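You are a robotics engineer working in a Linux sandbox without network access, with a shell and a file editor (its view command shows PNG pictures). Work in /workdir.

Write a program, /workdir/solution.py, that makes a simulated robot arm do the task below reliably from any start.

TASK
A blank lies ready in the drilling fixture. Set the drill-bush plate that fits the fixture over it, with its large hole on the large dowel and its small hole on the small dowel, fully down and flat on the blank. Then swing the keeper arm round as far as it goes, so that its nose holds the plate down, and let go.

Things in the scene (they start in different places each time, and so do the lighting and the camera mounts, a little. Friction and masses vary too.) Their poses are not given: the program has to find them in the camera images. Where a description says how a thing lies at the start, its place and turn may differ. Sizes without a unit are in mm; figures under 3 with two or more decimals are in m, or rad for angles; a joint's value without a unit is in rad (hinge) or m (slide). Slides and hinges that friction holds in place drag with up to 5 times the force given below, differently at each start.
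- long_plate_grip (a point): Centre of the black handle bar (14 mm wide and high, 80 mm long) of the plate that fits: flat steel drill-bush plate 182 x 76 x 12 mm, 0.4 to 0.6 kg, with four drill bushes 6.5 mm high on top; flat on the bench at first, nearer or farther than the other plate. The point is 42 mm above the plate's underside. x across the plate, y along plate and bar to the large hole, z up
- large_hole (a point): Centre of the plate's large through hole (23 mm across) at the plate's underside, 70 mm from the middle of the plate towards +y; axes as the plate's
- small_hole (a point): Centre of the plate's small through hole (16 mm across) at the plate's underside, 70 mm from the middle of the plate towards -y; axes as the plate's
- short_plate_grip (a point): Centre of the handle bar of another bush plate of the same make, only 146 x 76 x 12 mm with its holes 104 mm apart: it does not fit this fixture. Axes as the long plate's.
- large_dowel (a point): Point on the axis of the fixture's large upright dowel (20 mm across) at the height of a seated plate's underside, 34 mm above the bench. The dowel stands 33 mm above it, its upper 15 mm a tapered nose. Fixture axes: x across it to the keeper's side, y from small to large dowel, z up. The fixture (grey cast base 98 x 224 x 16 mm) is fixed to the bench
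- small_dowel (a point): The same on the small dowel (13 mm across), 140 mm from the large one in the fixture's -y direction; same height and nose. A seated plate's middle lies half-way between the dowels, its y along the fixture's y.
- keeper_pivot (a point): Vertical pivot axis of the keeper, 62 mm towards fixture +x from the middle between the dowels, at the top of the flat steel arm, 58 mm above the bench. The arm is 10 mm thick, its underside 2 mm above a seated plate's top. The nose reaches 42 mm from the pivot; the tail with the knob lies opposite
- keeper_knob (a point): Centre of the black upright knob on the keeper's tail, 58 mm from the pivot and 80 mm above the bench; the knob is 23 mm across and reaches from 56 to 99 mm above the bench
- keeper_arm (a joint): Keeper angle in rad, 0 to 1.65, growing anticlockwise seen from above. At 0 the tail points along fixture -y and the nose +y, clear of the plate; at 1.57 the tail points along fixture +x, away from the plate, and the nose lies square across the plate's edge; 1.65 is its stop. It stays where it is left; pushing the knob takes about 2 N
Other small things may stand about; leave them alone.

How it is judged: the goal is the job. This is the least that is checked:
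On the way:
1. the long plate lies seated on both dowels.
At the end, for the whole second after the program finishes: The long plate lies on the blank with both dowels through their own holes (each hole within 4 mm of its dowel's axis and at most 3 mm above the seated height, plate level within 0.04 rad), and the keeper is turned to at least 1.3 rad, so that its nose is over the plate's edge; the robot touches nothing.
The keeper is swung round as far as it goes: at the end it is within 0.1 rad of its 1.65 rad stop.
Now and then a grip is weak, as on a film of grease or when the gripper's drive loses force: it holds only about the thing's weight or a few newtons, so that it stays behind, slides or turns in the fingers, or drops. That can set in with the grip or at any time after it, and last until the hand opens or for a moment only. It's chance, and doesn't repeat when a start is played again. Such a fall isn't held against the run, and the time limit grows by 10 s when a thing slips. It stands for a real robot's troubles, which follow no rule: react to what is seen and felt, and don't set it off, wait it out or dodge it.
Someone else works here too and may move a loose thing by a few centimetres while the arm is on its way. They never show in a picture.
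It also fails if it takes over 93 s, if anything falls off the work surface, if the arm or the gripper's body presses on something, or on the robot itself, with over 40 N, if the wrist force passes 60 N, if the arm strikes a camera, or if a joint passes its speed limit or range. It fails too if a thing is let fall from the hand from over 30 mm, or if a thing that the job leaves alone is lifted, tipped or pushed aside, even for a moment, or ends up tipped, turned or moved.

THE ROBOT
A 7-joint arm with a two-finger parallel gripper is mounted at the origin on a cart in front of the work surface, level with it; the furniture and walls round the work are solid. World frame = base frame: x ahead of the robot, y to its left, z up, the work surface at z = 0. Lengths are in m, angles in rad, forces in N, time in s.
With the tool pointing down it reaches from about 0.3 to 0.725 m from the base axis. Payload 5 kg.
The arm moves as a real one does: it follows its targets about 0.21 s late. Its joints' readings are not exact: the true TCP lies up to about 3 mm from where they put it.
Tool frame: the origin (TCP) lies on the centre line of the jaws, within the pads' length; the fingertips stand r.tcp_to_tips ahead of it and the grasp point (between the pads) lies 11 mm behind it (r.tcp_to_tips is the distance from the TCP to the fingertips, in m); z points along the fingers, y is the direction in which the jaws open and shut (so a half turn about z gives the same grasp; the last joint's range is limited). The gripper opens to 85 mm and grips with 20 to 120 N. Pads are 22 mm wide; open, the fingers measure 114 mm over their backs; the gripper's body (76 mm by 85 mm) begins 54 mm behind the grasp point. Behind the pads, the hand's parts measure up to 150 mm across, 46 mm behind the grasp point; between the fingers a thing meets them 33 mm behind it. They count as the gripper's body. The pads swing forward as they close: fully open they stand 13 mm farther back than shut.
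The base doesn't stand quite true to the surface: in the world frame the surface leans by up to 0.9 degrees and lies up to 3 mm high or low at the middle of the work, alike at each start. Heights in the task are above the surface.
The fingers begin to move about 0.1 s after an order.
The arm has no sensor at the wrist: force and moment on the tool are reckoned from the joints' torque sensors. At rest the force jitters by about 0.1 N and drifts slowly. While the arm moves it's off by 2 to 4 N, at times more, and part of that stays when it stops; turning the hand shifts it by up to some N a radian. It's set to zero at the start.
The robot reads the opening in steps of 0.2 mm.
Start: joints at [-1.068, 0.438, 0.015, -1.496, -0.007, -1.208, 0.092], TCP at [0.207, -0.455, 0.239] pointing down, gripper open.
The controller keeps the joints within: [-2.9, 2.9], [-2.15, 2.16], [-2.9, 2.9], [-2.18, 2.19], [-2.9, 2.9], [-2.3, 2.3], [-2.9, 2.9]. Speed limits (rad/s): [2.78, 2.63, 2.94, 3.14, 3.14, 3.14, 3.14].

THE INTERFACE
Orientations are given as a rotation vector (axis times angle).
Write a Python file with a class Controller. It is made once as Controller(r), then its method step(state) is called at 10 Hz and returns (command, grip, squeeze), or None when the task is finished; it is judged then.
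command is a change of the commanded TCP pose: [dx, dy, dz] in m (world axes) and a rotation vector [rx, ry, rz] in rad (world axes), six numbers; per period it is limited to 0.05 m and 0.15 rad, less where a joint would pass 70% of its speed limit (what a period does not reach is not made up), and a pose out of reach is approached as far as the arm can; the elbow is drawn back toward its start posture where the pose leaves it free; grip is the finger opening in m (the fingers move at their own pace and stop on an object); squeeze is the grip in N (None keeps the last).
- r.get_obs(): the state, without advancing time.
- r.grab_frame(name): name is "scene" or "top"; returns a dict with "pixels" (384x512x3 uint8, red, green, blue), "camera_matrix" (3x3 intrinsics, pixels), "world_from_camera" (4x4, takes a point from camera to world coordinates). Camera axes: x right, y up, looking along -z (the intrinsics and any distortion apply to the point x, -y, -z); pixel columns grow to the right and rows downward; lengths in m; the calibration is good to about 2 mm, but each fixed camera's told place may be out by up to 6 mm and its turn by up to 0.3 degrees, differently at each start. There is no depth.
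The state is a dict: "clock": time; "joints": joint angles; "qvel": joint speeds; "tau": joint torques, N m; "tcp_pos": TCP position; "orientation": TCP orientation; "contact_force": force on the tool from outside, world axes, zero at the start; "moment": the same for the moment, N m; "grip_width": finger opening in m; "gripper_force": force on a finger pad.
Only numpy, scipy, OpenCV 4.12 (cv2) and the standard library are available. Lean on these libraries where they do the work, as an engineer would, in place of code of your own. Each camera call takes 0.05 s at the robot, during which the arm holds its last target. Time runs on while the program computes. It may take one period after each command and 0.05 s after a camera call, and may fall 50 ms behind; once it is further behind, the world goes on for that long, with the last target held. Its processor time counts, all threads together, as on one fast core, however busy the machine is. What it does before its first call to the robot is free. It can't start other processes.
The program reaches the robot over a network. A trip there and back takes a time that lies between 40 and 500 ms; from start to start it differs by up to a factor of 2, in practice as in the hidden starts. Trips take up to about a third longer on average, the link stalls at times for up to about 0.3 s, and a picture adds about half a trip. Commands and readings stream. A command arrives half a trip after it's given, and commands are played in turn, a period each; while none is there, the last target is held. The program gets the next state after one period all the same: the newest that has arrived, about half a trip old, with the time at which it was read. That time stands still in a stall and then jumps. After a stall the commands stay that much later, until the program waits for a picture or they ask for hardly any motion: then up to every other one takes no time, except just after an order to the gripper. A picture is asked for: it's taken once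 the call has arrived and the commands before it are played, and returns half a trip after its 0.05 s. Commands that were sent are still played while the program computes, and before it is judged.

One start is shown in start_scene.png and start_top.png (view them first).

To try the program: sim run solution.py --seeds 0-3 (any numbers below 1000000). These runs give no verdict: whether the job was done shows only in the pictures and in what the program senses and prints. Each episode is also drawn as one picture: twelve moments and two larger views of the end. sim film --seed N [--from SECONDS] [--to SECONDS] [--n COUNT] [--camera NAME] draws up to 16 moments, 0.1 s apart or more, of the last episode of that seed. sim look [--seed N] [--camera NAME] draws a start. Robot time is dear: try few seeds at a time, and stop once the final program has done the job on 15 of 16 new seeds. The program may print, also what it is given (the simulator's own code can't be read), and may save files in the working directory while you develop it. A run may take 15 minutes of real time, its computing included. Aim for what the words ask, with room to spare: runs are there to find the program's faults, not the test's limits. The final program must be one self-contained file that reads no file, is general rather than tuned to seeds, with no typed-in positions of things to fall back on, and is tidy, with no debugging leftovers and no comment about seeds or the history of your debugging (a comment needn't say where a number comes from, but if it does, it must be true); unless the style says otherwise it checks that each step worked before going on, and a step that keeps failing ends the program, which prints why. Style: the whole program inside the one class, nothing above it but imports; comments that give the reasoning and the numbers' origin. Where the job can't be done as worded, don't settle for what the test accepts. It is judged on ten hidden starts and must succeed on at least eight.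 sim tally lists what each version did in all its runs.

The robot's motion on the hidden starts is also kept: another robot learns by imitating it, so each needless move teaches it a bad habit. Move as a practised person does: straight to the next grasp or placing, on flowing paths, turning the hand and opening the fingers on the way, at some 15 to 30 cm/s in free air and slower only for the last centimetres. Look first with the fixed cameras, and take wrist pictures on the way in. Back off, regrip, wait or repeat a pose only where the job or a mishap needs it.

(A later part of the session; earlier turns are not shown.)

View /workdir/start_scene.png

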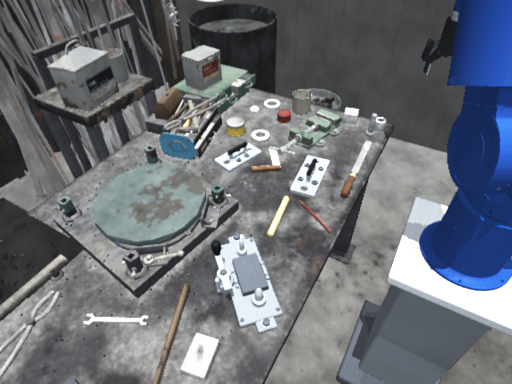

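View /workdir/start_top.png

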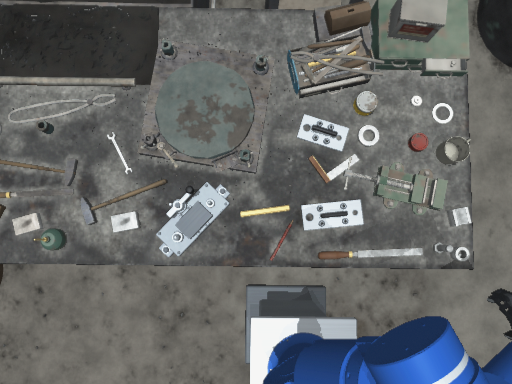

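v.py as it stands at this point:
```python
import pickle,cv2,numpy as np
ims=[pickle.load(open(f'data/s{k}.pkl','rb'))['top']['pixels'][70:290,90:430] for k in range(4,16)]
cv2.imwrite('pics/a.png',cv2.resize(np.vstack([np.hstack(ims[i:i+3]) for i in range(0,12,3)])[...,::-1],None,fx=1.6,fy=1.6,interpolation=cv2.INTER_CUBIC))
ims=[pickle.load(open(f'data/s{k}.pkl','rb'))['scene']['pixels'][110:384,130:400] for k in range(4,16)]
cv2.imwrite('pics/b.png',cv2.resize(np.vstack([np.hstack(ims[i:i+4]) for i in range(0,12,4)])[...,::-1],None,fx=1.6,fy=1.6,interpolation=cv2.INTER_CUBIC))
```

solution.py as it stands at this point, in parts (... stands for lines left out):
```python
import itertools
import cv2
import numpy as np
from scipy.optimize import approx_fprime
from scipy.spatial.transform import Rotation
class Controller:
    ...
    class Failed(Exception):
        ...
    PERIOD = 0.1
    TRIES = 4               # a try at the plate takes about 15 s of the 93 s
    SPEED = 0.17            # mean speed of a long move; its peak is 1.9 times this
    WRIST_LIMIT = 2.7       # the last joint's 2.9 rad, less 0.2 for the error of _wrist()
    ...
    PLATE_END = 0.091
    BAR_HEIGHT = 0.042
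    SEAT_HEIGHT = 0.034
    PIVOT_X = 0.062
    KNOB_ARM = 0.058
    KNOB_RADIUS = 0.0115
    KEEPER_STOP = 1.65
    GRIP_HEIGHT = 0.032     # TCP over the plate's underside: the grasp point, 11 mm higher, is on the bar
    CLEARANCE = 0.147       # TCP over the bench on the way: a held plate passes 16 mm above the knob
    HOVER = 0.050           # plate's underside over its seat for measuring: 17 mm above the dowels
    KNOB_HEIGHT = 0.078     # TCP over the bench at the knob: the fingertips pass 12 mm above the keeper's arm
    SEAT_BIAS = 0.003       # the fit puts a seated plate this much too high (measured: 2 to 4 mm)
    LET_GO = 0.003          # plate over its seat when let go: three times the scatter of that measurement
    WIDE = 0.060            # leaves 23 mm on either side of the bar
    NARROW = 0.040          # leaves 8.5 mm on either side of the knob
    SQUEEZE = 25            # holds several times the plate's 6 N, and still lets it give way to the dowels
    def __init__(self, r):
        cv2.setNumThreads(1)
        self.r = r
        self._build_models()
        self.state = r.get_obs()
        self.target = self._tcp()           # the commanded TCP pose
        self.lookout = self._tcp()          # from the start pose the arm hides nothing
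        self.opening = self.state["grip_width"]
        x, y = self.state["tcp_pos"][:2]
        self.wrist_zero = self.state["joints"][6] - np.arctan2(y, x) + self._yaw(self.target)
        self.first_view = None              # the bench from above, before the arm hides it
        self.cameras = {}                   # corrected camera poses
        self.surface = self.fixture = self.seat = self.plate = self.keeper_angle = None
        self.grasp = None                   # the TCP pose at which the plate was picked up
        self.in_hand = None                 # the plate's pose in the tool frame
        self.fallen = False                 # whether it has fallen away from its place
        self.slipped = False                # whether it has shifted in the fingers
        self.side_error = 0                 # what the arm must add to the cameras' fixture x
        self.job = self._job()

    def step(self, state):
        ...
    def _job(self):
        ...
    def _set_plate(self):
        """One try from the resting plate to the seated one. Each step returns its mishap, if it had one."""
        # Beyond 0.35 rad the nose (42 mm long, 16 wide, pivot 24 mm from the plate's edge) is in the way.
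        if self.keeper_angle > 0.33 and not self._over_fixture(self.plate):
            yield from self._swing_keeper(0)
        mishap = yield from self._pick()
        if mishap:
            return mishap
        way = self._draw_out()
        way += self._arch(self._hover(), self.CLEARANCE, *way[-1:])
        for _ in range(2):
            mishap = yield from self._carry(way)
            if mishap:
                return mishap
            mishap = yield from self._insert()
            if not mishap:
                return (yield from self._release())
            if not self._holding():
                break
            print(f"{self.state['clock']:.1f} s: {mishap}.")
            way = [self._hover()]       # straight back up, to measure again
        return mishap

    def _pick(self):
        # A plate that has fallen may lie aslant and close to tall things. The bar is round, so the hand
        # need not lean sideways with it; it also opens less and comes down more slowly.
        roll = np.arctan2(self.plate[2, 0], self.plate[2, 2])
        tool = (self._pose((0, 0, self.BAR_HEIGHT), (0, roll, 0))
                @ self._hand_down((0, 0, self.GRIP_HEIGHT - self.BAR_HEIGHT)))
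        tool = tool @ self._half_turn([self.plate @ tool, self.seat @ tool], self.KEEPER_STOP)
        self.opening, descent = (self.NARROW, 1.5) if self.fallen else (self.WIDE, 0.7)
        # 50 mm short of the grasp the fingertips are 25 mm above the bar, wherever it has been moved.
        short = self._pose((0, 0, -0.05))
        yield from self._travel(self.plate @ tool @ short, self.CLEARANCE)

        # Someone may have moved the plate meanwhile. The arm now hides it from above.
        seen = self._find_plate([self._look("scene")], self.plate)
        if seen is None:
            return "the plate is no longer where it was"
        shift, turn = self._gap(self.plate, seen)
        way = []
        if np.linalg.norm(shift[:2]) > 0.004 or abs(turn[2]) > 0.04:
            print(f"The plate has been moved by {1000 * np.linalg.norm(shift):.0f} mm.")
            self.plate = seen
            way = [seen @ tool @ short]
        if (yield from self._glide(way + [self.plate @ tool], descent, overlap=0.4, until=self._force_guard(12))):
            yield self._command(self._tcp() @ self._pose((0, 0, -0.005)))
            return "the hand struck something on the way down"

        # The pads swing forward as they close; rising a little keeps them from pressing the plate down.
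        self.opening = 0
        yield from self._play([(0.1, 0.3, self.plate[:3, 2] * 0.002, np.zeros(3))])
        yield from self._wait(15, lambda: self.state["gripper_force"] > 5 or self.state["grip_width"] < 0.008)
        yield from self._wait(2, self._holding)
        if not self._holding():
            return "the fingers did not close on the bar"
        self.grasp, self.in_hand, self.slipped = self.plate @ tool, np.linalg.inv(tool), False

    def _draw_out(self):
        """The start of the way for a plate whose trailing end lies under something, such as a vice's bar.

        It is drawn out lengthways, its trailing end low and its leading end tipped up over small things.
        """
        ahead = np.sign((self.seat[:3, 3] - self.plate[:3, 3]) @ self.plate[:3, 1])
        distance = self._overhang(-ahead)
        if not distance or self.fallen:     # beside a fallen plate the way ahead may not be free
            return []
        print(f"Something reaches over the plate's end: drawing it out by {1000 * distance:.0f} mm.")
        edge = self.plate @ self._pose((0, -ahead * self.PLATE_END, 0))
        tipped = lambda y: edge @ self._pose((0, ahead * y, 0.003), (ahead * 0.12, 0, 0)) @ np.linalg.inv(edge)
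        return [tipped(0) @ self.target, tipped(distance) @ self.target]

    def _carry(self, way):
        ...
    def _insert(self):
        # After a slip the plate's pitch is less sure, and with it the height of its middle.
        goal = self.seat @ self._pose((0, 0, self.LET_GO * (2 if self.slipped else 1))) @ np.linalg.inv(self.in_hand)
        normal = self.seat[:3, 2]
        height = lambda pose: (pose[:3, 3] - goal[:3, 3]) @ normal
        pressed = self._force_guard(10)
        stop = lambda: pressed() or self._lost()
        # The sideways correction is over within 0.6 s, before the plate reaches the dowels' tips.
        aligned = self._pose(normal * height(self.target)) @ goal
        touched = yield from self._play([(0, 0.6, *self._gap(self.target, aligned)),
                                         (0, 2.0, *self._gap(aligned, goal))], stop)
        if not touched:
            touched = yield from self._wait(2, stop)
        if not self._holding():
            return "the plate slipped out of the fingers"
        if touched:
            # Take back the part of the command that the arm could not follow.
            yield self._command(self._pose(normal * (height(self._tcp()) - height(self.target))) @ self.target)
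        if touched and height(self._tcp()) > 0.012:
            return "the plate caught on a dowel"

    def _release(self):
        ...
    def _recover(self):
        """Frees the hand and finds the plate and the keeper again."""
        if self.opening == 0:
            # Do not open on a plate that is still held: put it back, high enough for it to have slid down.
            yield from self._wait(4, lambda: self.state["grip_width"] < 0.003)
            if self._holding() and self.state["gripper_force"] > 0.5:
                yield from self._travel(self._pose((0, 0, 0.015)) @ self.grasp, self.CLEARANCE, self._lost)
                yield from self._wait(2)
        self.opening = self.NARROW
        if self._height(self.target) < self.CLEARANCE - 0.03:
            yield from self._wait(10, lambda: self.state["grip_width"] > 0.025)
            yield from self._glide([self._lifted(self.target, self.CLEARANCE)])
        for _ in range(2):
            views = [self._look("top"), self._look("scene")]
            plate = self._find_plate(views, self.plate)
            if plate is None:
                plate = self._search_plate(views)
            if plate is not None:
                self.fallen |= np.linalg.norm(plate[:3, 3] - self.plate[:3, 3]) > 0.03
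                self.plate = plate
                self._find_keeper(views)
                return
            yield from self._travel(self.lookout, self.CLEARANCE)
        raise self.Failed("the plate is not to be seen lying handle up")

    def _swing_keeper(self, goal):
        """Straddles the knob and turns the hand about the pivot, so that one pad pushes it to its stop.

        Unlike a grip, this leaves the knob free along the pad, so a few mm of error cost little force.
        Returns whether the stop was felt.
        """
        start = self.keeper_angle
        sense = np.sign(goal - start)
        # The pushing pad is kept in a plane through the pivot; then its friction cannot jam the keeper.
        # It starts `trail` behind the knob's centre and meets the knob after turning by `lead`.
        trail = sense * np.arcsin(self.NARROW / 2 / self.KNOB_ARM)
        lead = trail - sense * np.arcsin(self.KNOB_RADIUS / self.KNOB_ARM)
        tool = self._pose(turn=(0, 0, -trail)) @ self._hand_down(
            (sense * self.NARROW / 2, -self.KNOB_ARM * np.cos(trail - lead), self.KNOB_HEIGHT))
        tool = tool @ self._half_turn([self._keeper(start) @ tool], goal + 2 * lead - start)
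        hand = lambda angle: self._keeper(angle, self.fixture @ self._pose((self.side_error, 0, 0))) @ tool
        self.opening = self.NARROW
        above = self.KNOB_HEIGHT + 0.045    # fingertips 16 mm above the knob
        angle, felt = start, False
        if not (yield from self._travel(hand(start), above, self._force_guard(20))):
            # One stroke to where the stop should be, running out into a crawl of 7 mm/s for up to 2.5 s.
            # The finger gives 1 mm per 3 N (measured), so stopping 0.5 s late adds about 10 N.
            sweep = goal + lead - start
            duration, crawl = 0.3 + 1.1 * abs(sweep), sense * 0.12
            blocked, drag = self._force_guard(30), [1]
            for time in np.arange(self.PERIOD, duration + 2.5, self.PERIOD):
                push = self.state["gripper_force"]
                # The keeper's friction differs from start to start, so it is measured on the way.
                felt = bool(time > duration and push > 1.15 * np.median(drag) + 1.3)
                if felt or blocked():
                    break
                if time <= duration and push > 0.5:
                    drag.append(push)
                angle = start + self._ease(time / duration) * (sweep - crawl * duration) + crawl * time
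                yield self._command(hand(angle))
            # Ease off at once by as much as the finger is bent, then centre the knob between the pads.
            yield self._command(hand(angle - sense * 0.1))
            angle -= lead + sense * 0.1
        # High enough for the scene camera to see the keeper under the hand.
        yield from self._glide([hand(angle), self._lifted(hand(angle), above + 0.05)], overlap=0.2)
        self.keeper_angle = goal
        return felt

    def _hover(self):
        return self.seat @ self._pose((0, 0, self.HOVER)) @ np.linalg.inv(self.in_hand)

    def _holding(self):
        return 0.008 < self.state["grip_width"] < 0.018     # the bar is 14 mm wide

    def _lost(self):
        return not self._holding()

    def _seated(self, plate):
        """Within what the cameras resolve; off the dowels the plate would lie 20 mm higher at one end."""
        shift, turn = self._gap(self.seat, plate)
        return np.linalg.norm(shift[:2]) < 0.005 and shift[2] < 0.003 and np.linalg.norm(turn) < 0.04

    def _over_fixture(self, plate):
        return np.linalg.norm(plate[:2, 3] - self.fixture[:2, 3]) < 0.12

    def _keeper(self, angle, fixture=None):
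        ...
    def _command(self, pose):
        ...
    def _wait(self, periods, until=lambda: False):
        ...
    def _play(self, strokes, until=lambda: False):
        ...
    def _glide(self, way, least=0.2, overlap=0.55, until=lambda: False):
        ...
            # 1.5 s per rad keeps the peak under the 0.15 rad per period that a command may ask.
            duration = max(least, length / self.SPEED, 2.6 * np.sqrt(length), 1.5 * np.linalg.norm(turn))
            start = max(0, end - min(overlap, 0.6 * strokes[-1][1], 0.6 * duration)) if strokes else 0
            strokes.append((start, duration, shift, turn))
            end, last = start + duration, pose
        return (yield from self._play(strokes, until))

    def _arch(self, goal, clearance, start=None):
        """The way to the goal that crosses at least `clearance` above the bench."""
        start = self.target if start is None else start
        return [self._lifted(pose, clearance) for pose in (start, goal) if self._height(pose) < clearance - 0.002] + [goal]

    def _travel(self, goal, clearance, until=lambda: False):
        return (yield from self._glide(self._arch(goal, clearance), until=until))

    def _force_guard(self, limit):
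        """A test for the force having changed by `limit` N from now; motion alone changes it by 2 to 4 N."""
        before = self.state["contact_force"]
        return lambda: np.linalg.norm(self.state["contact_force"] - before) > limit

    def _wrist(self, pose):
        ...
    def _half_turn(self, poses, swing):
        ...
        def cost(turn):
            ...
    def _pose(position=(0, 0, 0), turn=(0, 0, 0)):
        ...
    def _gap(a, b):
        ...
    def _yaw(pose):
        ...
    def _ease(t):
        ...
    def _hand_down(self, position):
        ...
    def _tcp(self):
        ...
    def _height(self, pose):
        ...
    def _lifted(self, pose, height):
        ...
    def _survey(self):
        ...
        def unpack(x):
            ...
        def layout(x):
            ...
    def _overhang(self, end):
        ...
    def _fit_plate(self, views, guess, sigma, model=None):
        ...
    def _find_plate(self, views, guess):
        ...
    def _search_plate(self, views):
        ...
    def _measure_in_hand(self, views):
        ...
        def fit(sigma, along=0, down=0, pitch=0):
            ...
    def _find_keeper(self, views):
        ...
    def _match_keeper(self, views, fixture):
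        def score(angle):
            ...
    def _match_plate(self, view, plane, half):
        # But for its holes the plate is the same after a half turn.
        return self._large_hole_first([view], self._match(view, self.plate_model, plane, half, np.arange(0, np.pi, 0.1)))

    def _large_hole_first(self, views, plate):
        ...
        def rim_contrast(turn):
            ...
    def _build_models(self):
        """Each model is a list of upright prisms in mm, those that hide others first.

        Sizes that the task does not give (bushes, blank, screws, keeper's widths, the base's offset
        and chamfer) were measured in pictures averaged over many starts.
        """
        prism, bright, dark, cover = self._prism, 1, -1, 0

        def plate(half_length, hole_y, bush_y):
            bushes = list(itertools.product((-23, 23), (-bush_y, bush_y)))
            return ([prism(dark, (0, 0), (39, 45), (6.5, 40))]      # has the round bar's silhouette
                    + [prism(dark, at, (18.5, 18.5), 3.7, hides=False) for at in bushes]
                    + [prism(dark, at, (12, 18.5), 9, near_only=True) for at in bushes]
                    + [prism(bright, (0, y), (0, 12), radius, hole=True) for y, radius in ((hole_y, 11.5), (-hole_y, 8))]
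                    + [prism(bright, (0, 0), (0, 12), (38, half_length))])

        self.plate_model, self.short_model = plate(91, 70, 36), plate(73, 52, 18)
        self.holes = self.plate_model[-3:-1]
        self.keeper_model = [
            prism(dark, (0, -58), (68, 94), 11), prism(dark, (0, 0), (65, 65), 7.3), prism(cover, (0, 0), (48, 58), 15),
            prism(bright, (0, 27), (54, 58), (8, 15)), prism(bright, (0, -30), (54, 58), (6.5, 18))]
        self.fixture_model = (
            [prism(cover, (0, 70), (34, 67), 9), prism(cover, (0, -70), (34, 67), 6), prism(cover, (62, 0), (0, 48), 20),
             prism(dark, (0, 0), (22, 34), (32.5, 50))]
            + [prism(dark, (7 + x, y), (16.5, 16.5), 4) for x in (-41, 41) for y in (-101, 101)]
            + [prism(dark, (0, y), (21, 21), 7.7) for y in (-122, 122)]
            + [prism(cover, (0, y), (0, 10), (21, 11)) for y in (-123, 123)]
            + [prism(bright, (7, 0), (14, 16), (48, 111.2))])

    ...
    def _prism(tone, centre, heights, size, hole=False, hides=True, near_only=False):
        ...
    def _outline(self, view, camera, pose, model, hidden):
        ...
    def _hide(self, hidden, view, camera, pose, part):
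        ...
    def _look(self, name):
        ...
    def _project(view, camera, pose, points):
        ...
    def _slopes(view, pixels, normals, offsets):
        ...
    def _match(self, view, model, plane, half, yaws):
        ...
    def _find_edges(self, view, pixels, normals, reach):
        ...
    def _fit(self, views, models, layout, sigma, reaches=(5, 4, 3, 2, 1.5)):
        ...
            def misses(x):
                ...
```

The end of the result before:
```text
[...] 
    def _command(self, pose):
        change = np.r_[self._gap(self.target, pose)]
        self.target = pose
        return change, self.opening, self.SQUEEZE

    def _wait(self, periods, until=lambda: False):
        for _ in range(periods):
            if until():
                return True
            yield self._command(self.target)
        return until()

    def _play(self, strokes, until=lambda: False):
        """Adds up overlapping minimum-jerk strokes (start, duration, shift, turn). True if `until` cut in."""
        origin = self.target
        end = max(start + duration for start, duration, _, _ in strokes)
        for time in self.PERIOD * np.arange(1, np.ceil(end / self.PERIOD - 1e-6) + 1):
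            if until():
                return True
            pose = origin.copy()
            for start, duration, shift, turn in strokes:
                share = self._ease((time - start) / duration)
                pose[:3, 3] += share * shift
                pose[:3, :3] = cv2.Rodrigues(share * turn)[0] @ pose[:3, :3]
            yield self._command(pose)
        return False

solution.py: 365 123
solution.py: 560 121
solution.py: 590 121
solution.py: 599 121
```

```bash
cd /workdir; python3 - <<'E'
s=open('solution.py').read()
def rep(a,b):
    global s
    assert s.count(a)==1,a
    s=s.replace(a,b)
rep("""        yield from self._wait(15, lambda: self.state["gripper_force"] > 5 or self.state["grip_width"] < 0.008)
        yield from self._wait(2, self._holding)
        if not self._holding():""","""        yield from self._wait(12, lambda: self._gripping() or self.state["grip_width"] < 0.003)
        if not self._gripping():""")
rep("""if self._holding() and self.state["gripper_force"] > 0.5:""","if self._gripping():")
rep("""    def _holding(self):
        return 0.008 < self.state["grip_width"] < 0.018     # the bar is 14 mm wide

    def _lost(self):
        return not self._holding()
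""","""    def _lost(self):
        return not 0.008 < self.state["grip_width"] < 0.018     # the bar is 14 mm wide

    def _gripping(self):
        return not self._lost() and self.state["gripper_force"] > 0.5
""")
s=s.replace("not self._holding()","self._lost()")
rep("blocked, drag = self._force_guard(30), [1]","blocked = self._force_guard(30)")
rep("np.median(drag)","np.median(self.drag)")
rep("drag.append(push)","self.drag.append(push)")
rep("        self.job = self._job()","        self.drag = [1]                     # pad forces while the keeper turns; at first half its stated 2 N\n        self.job = self._job()")
rep('''"""Within what the cameras resolve; off the dowels the plate would lie 20 mm higher at one end."""''','''"""The bounds are the holes' play plus what the cameras resolve."""''')
rep("its leading end tipped up over small things.","its leading end tipped up\n        by 0.12 rad, which is 22 mm, to pass over pencils and rods.")
rep("""        way += self._arch(self._hover(), self.CLEARANCE, *way[-1:])""","""        way += self._arch(way[-1] if way else self.target, self._hover(), self.CLEARANCE)""")
a=s.index("    def _arch(");b=s.index("    def _force_guard(")
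s=s[:a]+'''    def _arch(self, start, goal, clearance):
        """The way from start to goal that crosses at least `clearance` above the bench."""
        low = [pose for pose in (start, goal) if self._height(pose) < clearance - 0.002]
        return [self._lifted(pose, clearance) for pose in low] + [goal]

    def _travel(self, goal, clearance, until=lambda: False):
        return (yield from self._glide(self._arch(self.target, goal, clearance), until=until))

'''+s[b:]
rep("""        return self._large_hole_first([view], self._match(view, self.plate_model, plane, half, np.arange(0, np.pi, 0.1)))""","""        plate = self._match(view, self.plate_model, plane, half, np.arange(0, np.pi, 0.1))
        return self._large_hole_first([view], plate)""")
rep("""                    + [prism(bright, (0, y), (0, 12), radius, hole=True) for y, radius in ((hole_y, 11.5), (-hole_y, 8))]""","""                    + [prism(bright, (0, y), (0, 12), r, hole=True) for y, r in ((hole_y, 11.5), (-hole_y, 8))]""")
rep("""prism(cover, (0, -70), (34, 67), 6), prism(cover, (62, 0), (0, 48), 20),
             prism(dark""","""prism(cover, (0, -70), (34, 67), 6),
             prism(cover, (62, 0), (0, 48), 20), prism(dark""")
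rep("were measured in pictures averaged over many starts.","were measured in the cameras' pictures.")
open('solution.py','w').write(s)
E
grep -n _holding solution.py; awk 'length>120{print FNR}' solution.py; sim run solution.py --seeds 100-103
```

```text
seed 100: ran (19.29 s, 0.33 s of it while the program computed)
  peaks (forces smoothed over 0.04 s; joint_speed as a share of its limit): {'wrist_N': 22.18, 'joint_speed': 0.33}
  printed:
    Done: plate seated, keeper seen at 1.65 rad, stop felt: True.
seed 101: ran (20.06 s, 0.45 s of it while the program computed)
  peaks (forces smoothed over 0.04 s; joint_speed as a share of its limit): {'wrist_N': 23.31, 'joint_speed': 0.36}
  printed:
    Something reaches over the plate's end: drawing it out by 35 mm.
    Done: plate seated, keeper seen at 1.63 rad, stop felt: True.
seed 102: ran (21.49 s, 0.41 s of it while the program computed)
  peaks (forces smoothed over 0.04 s; joint_speed as a share of its limit): {'wrist_N': 21.99, 'joint_speed': 0.36}; upsets: ['long_plate was moved 26 mm at 3.3 s']
  printed:
    The plate has been moved by 25 mm.
    Something reaches over the plate's end: drawing it out by 39 mm.
    Done: plate seated, keeper seen at 1.64 rad, stop felt: True.
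seed 103: ran (19.55 s, 0.38 s of it while the program computed)
  peaks (forces smoothed over 0.04 s; joint_speed as a share of its limit): {'wrist_N': 20.22, 'joint_speed': 0.34}; upsets: ['long_plate was moved 18 mm at 2.6 s']
  printed:
    The plate has been moved by 17 mm.
    Done: plate seated, keeper seen at 1.65 rad, stop felt: True.
seed 100 drawn, picture: /workdir/pics/film_39_100.png
seed 101 drawn, picture: /workdir/pics/film_39_101.png
seed 102 drawn, picture: /workdir/pics/film_39_102.png
seed 103 drawn, picture: /workdir/pics/film_39_103.png
4 run
```

```bash
cd /workdir; sim run solution.py --seeds 104-109 | grep -v drawn
```

View /workdir/pics/film_39_102.png

```text
seed 104: ran (19.58 s, 0.48 s of it while the program computed)
  peaks (forces smoothed over 0.04 s; joint_speed as a share of its limit): {'wrist_N': 22.62, 'joint_speed': 0.35}
  printed:
    Done: plate seated, keeper seen at 1.64 rad, stop felt: True.
seed 105: ran (21.58 s, 0.65 s of it while the program computed)
  peaks (forces smoothed over 0.04 s; joint_speed as a share of its limit): {'wrist_N': 16.5, 'joint_speed': 0.36}; upsets: ['long_plate was moved 29 mm at 4.1 s']
  printed:
    The plate has been moved by 29 mm.
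    Done: plate seated, keeper seen at 1.64 rad, stop felt: True.
seed 106: ran (20.77 s, 0.51 s of it while the program computed)
  peaks (forces smoothed over 0.04 s; joint_speed as a share of its limit): {'wrist_N': 24.47, 'joint_speed': 0.35}
  printed:
    Done: plate seated, keeper seen at 1.64 rad, stop felt: True.
seed 107: ran (22.07 s, 0.47 s of it while the program computed)
  peaks (forces smoothed over 0.04 s; joint_speed as a share of its limit): {'wrist_N': 19.24, 'joint_speed': 0.37}
  printed:
    Done: plate seated, keeper seen at 1.63 rad, stop felt: True.
seed 108: ran (20.2 s, 0.47 s of it while the program computed)
  peaks (forces smoothed over 0.04 s; joint_speed as a share of its limit): {'wrist_N': 20.94, 'joint_speed': 0.35}; upsets: ['long_plate was moved 27 mm at 3.3 s']
  printed:
    The plate has been moved by 27 mm.
    Done: plate seated, keeper seen at 1.64 rad, stop felt: True.
seed 109: ran (20.48 s, 0.43 s of it while the program computed)
  peaks (forces smoothed over 0.04 s; joint_speed as a share of its limit): {'wrist_N': 23.36, 'joint_speed': 0.36}
  printed:
    Done: plate seated, keeper seen at 1.63 rad, stop felt: True.
6 run
```

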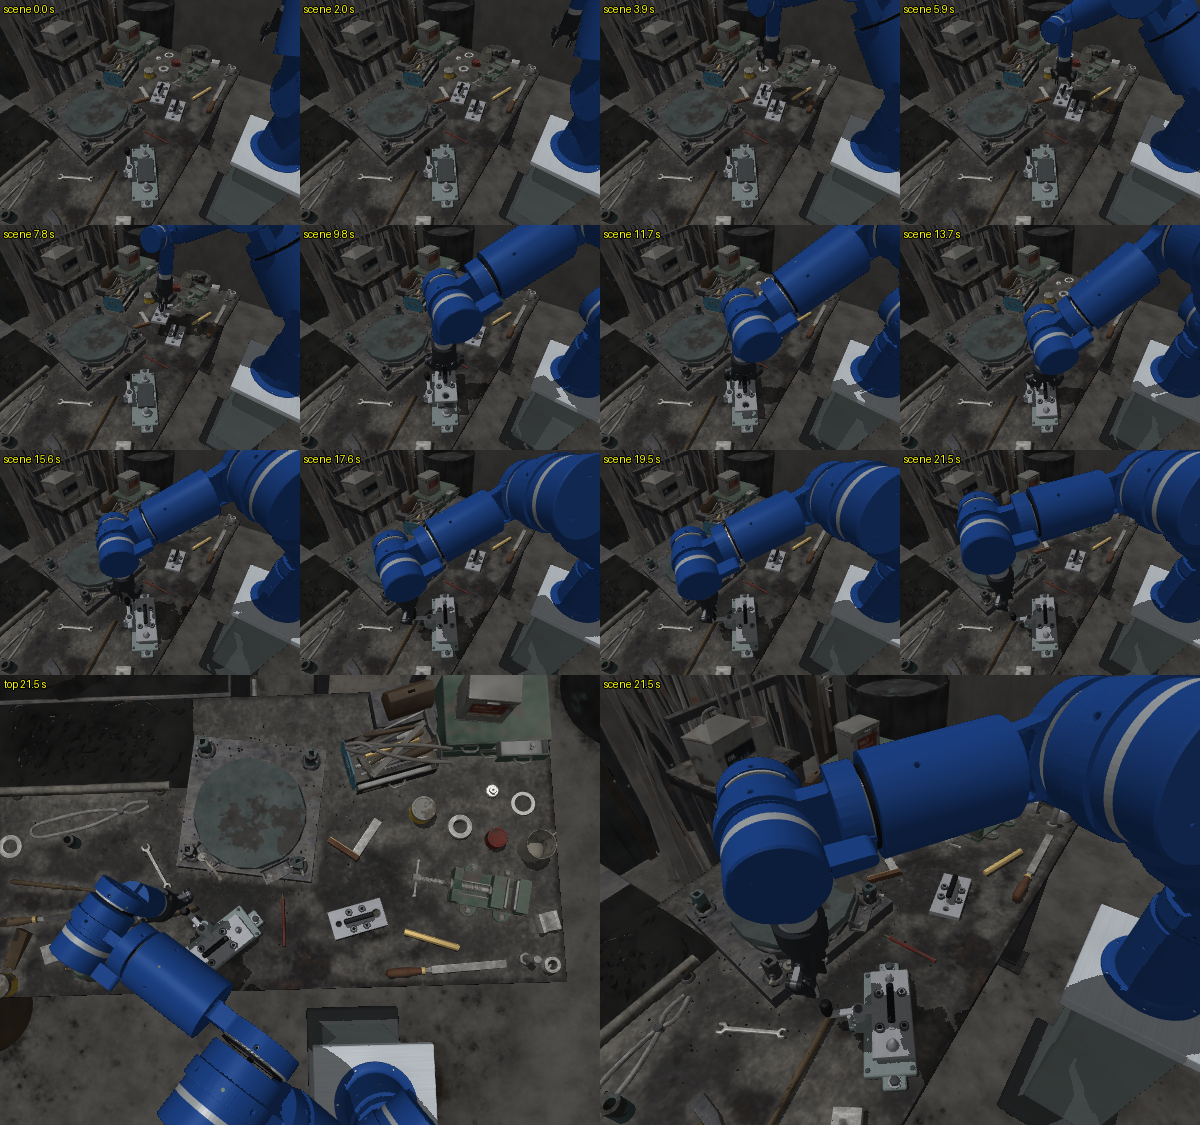

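```bash
cd /workdir; sim run solution.py --seeds 110-115 | grep -v drawn; python3 - <<'E'
import cv2,glob,numpy as np
ims=[]
for k in range(100,116):
    im=cv2.imread(glob.glob(f'pics/film_*_{k}.png')[0])[915:1115,780:1000];im=cv2.resize(cv2.convertScaleAbs(im,alpha=1.3),None,fx=2,fy=2,interpolation=cv2.INTER_CUBIC);cv2.putText(im,str(k),(5,20),0,.7,(0,255,255),2);ims.append(im)
cv2.imwrite('pics/a.png',np.vstack([np.hstack(ims[i:i+4]) for i in range(0,16,4)]))
E
sim tally | tail -20
```

View /workdir/pics/a.png

```text
seed 110: ran (19.84 s, 0.48 s of it while the program computed)
  peaks (forces smoothed over 0.04 s; joint_speed as a share of its limit): {'wrist_N': 16.99, 'joint_speed': 0.35}
  printed:
    Done: plate seated, keeper seen at 1.64 rad, stop felt: True.
seed 111: ran (20.07 s, 0.35 s of it while the program computed)
  peaks (forces smoothed over 0.04 s; joint_speed as a share of its limit): {'wrist_N': 30.2, 'joint_speed': 0.34}
  printed:
    Done: plate seated, keeper seen at 1.64 rad, stop felt: True.
seed 112: ran (20.25 s, 0.4 s of it while the program computed)
  peaks (forces smoothed over 0.04 s; joint_speed as a share of its limit): {'wrist_N': 32.78, 'joint_speed': 0.32}
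  printed:
    Done: plate seated, keeper seen at 1.63 rad, stop felt: True.
seed 113: ran (21.35 s, 0.27 s of it while the program computed)
  peaks (forces smoothed over 0.04 s; joint_speed as a share of its limit): {'wrist_N': 31.44, 'joint_speed': 0.33}
  printed:
    Something reaches over the plate's end: drawing it out by 35 mm.
    Done: plate seated, keeper seen at 1.64 rad, stop felt: True.
seed 114: ran (19.47 s, 0.42 s of it while the program computed)
  peaks (forces smoothed over 0.04 s; joint_speed as a share of its limit): {'wrist_N': 15.53, 'joint_speed': 0.35}
  printed:
    Something reaches over the plate's end: drawing it out by 35 mm.
    Done: plate seated, keeper seen at 1.63 rad, stop felt: True.
seed 115: ran (20.42 s, 0.38 s of it while the program computed)
  peaks (forces smoothed over 0.04 s; joint_speed as a share of its limit): {'wrist_N': 19.82, 'joint_speed': 0.33}
  printed:
    Done: plate seated, keeper seen at 1.63 rad, stop felt: True.
6 run
version 1, grab.py: 4 runs, on seeds 0-3; peak wrist force 0 N, highest fall 0 mm, largest shift of a thing to be left alone 0 mm
version 2, grab.py: 12 runs, on seeds 4-15; peak wrist force 0 N, highest fall 0 mm, largest shift of a thing to be left alone 0 mm
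version 3, exp1.py: 1 runs, on seeds 5; peak wrist force 61 N, highest fall 0 mm, largest shift of a thing to be left alone 0 mm
version 4, exp1.py: 1 runs, on seeds 5; peak wrist force 56 N, highest fall 0 mm, largest shift of a thing to be left alone 0 mm
version 5, dbg.py: 6 runs, on seeds 5-6,8-11; peak wrist force 61 N, highest fall 0 mm, largest shift of a thing to be left alone 0 mm
version 6, dbgx.py: 1 runs, on seeds 7; peak wrist force 41 N, highest fall 1 mm, largest shift of a thing to be left alone 0 mm
version 7, dbg.py: 4 runs, on seeds 7-10; peak wrist force 39 N, highest fall 1 mm, largest shift of a thing to be left alone 0 mm
version 8, drop_a.py: 2 runs, on seeds 4; peak wrist force 74 N, highest fall 53 mm, largest shift of a thing to be left alone 52 mm
version 9, drop_b.py: 1 runs, on seeds 12; peak wrist force 29 N, highest fall 31 mm, largest shift of a thing to be left alone 0 mm
version 10, drop_c.py: 1 runs, on seeds 13; peak wrist force 44 N, highest fall 25 mm, largest shift of a thing to be left alone 0 mm
version 11, drop_d.py: 2 runs, on seeds 14-15; peak wrist force 6 N, highest fall 519 mm, largest shift of a thing to be left alone 22 mm
version 12, solution.py as it stands: 16 runs, on seeds 100-115; peak wrist force 33 N, highest fall 1 mm, largest shift of a thing to be left alone 0 mm
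```

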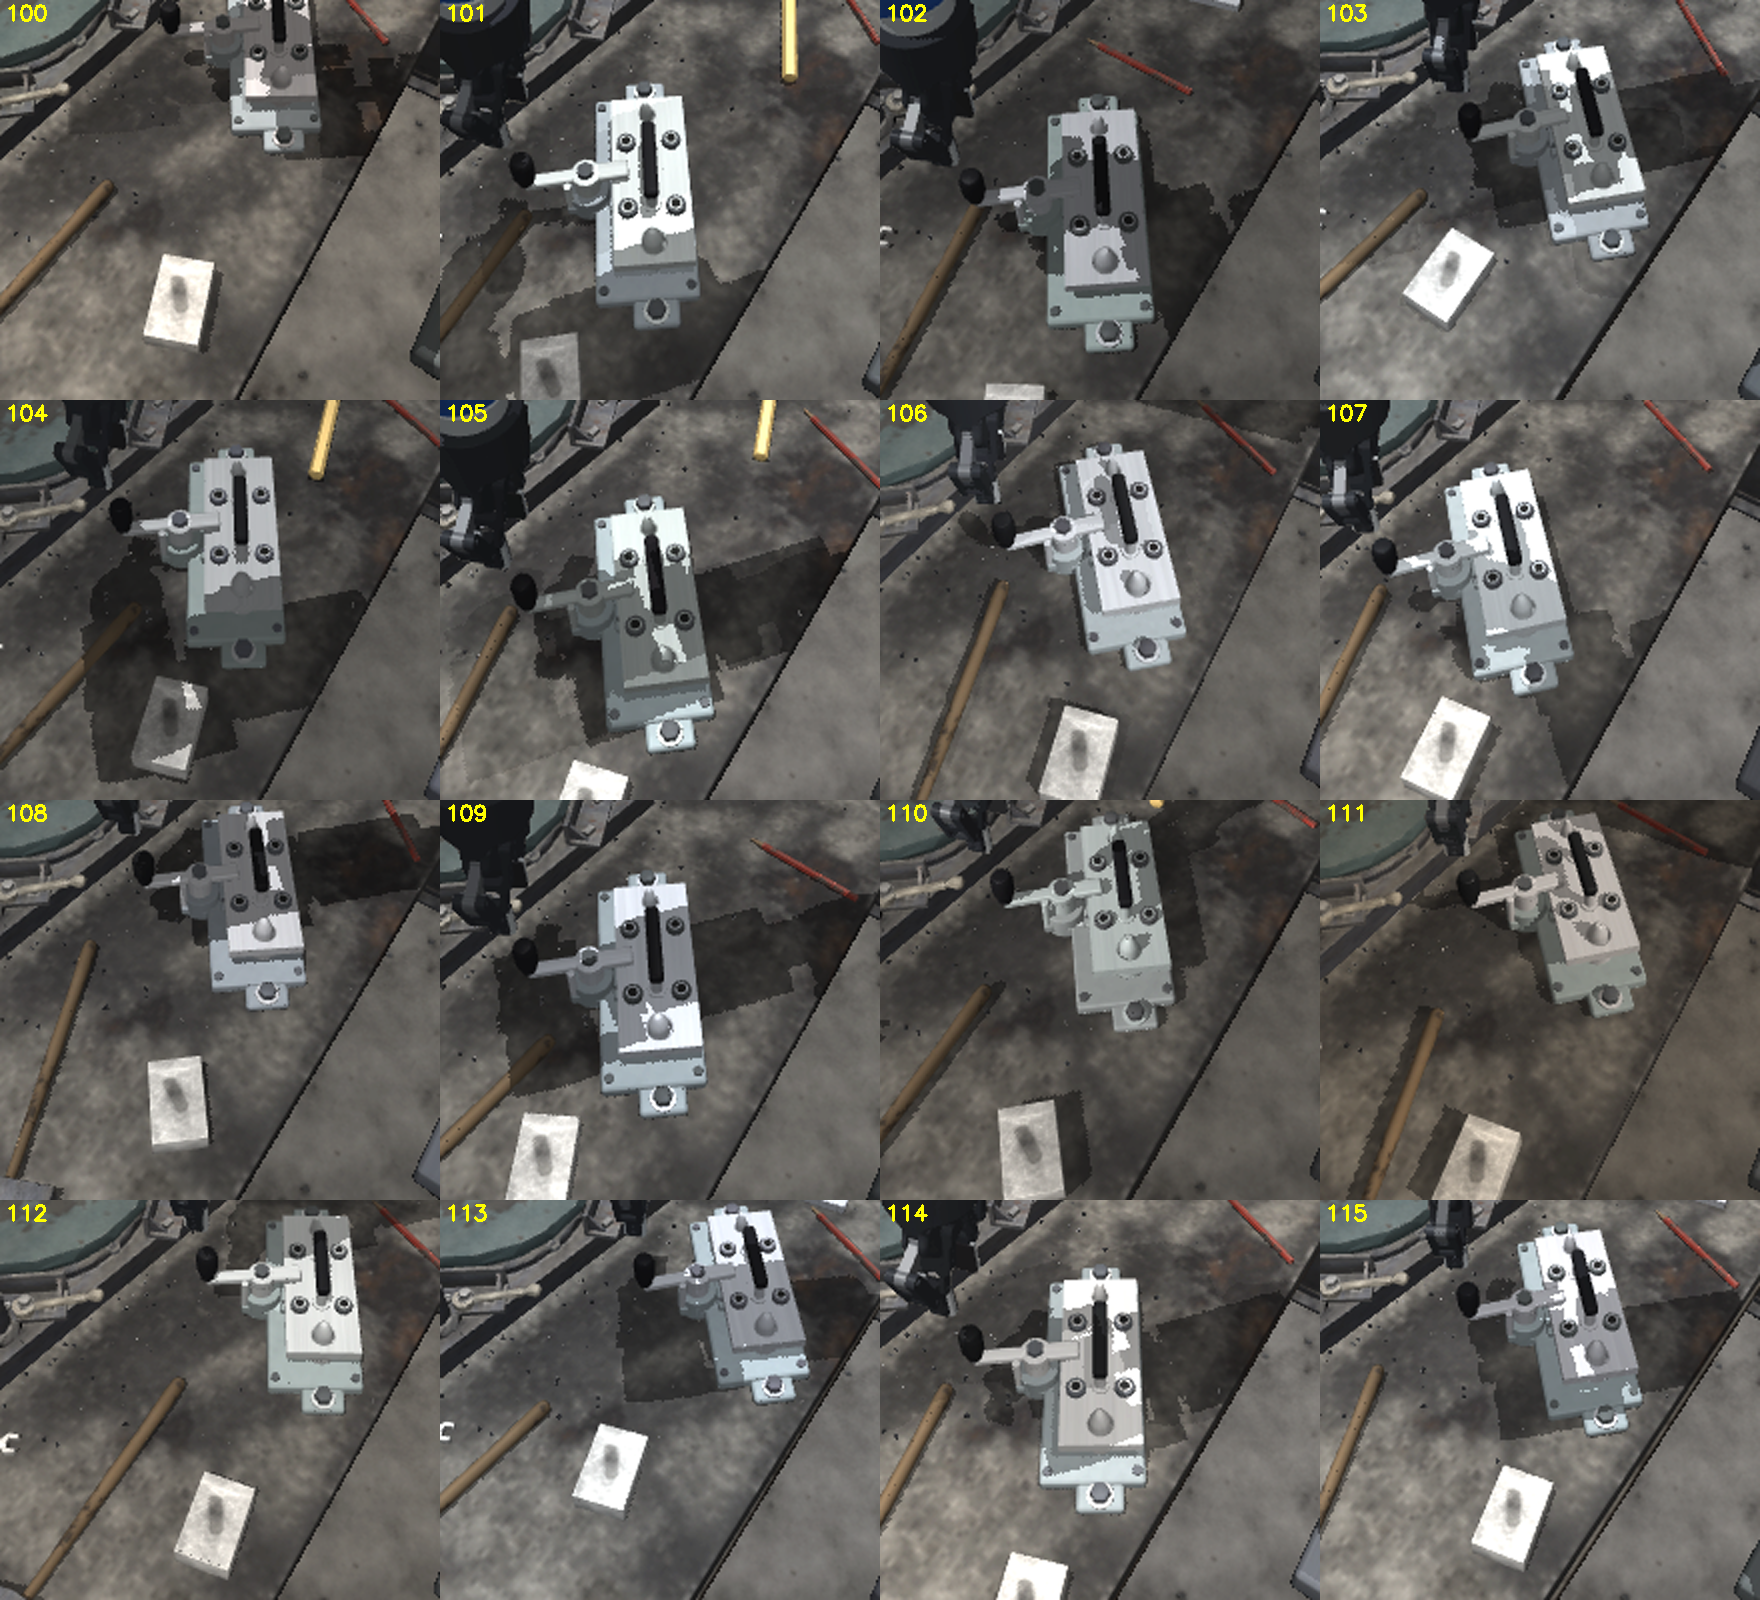

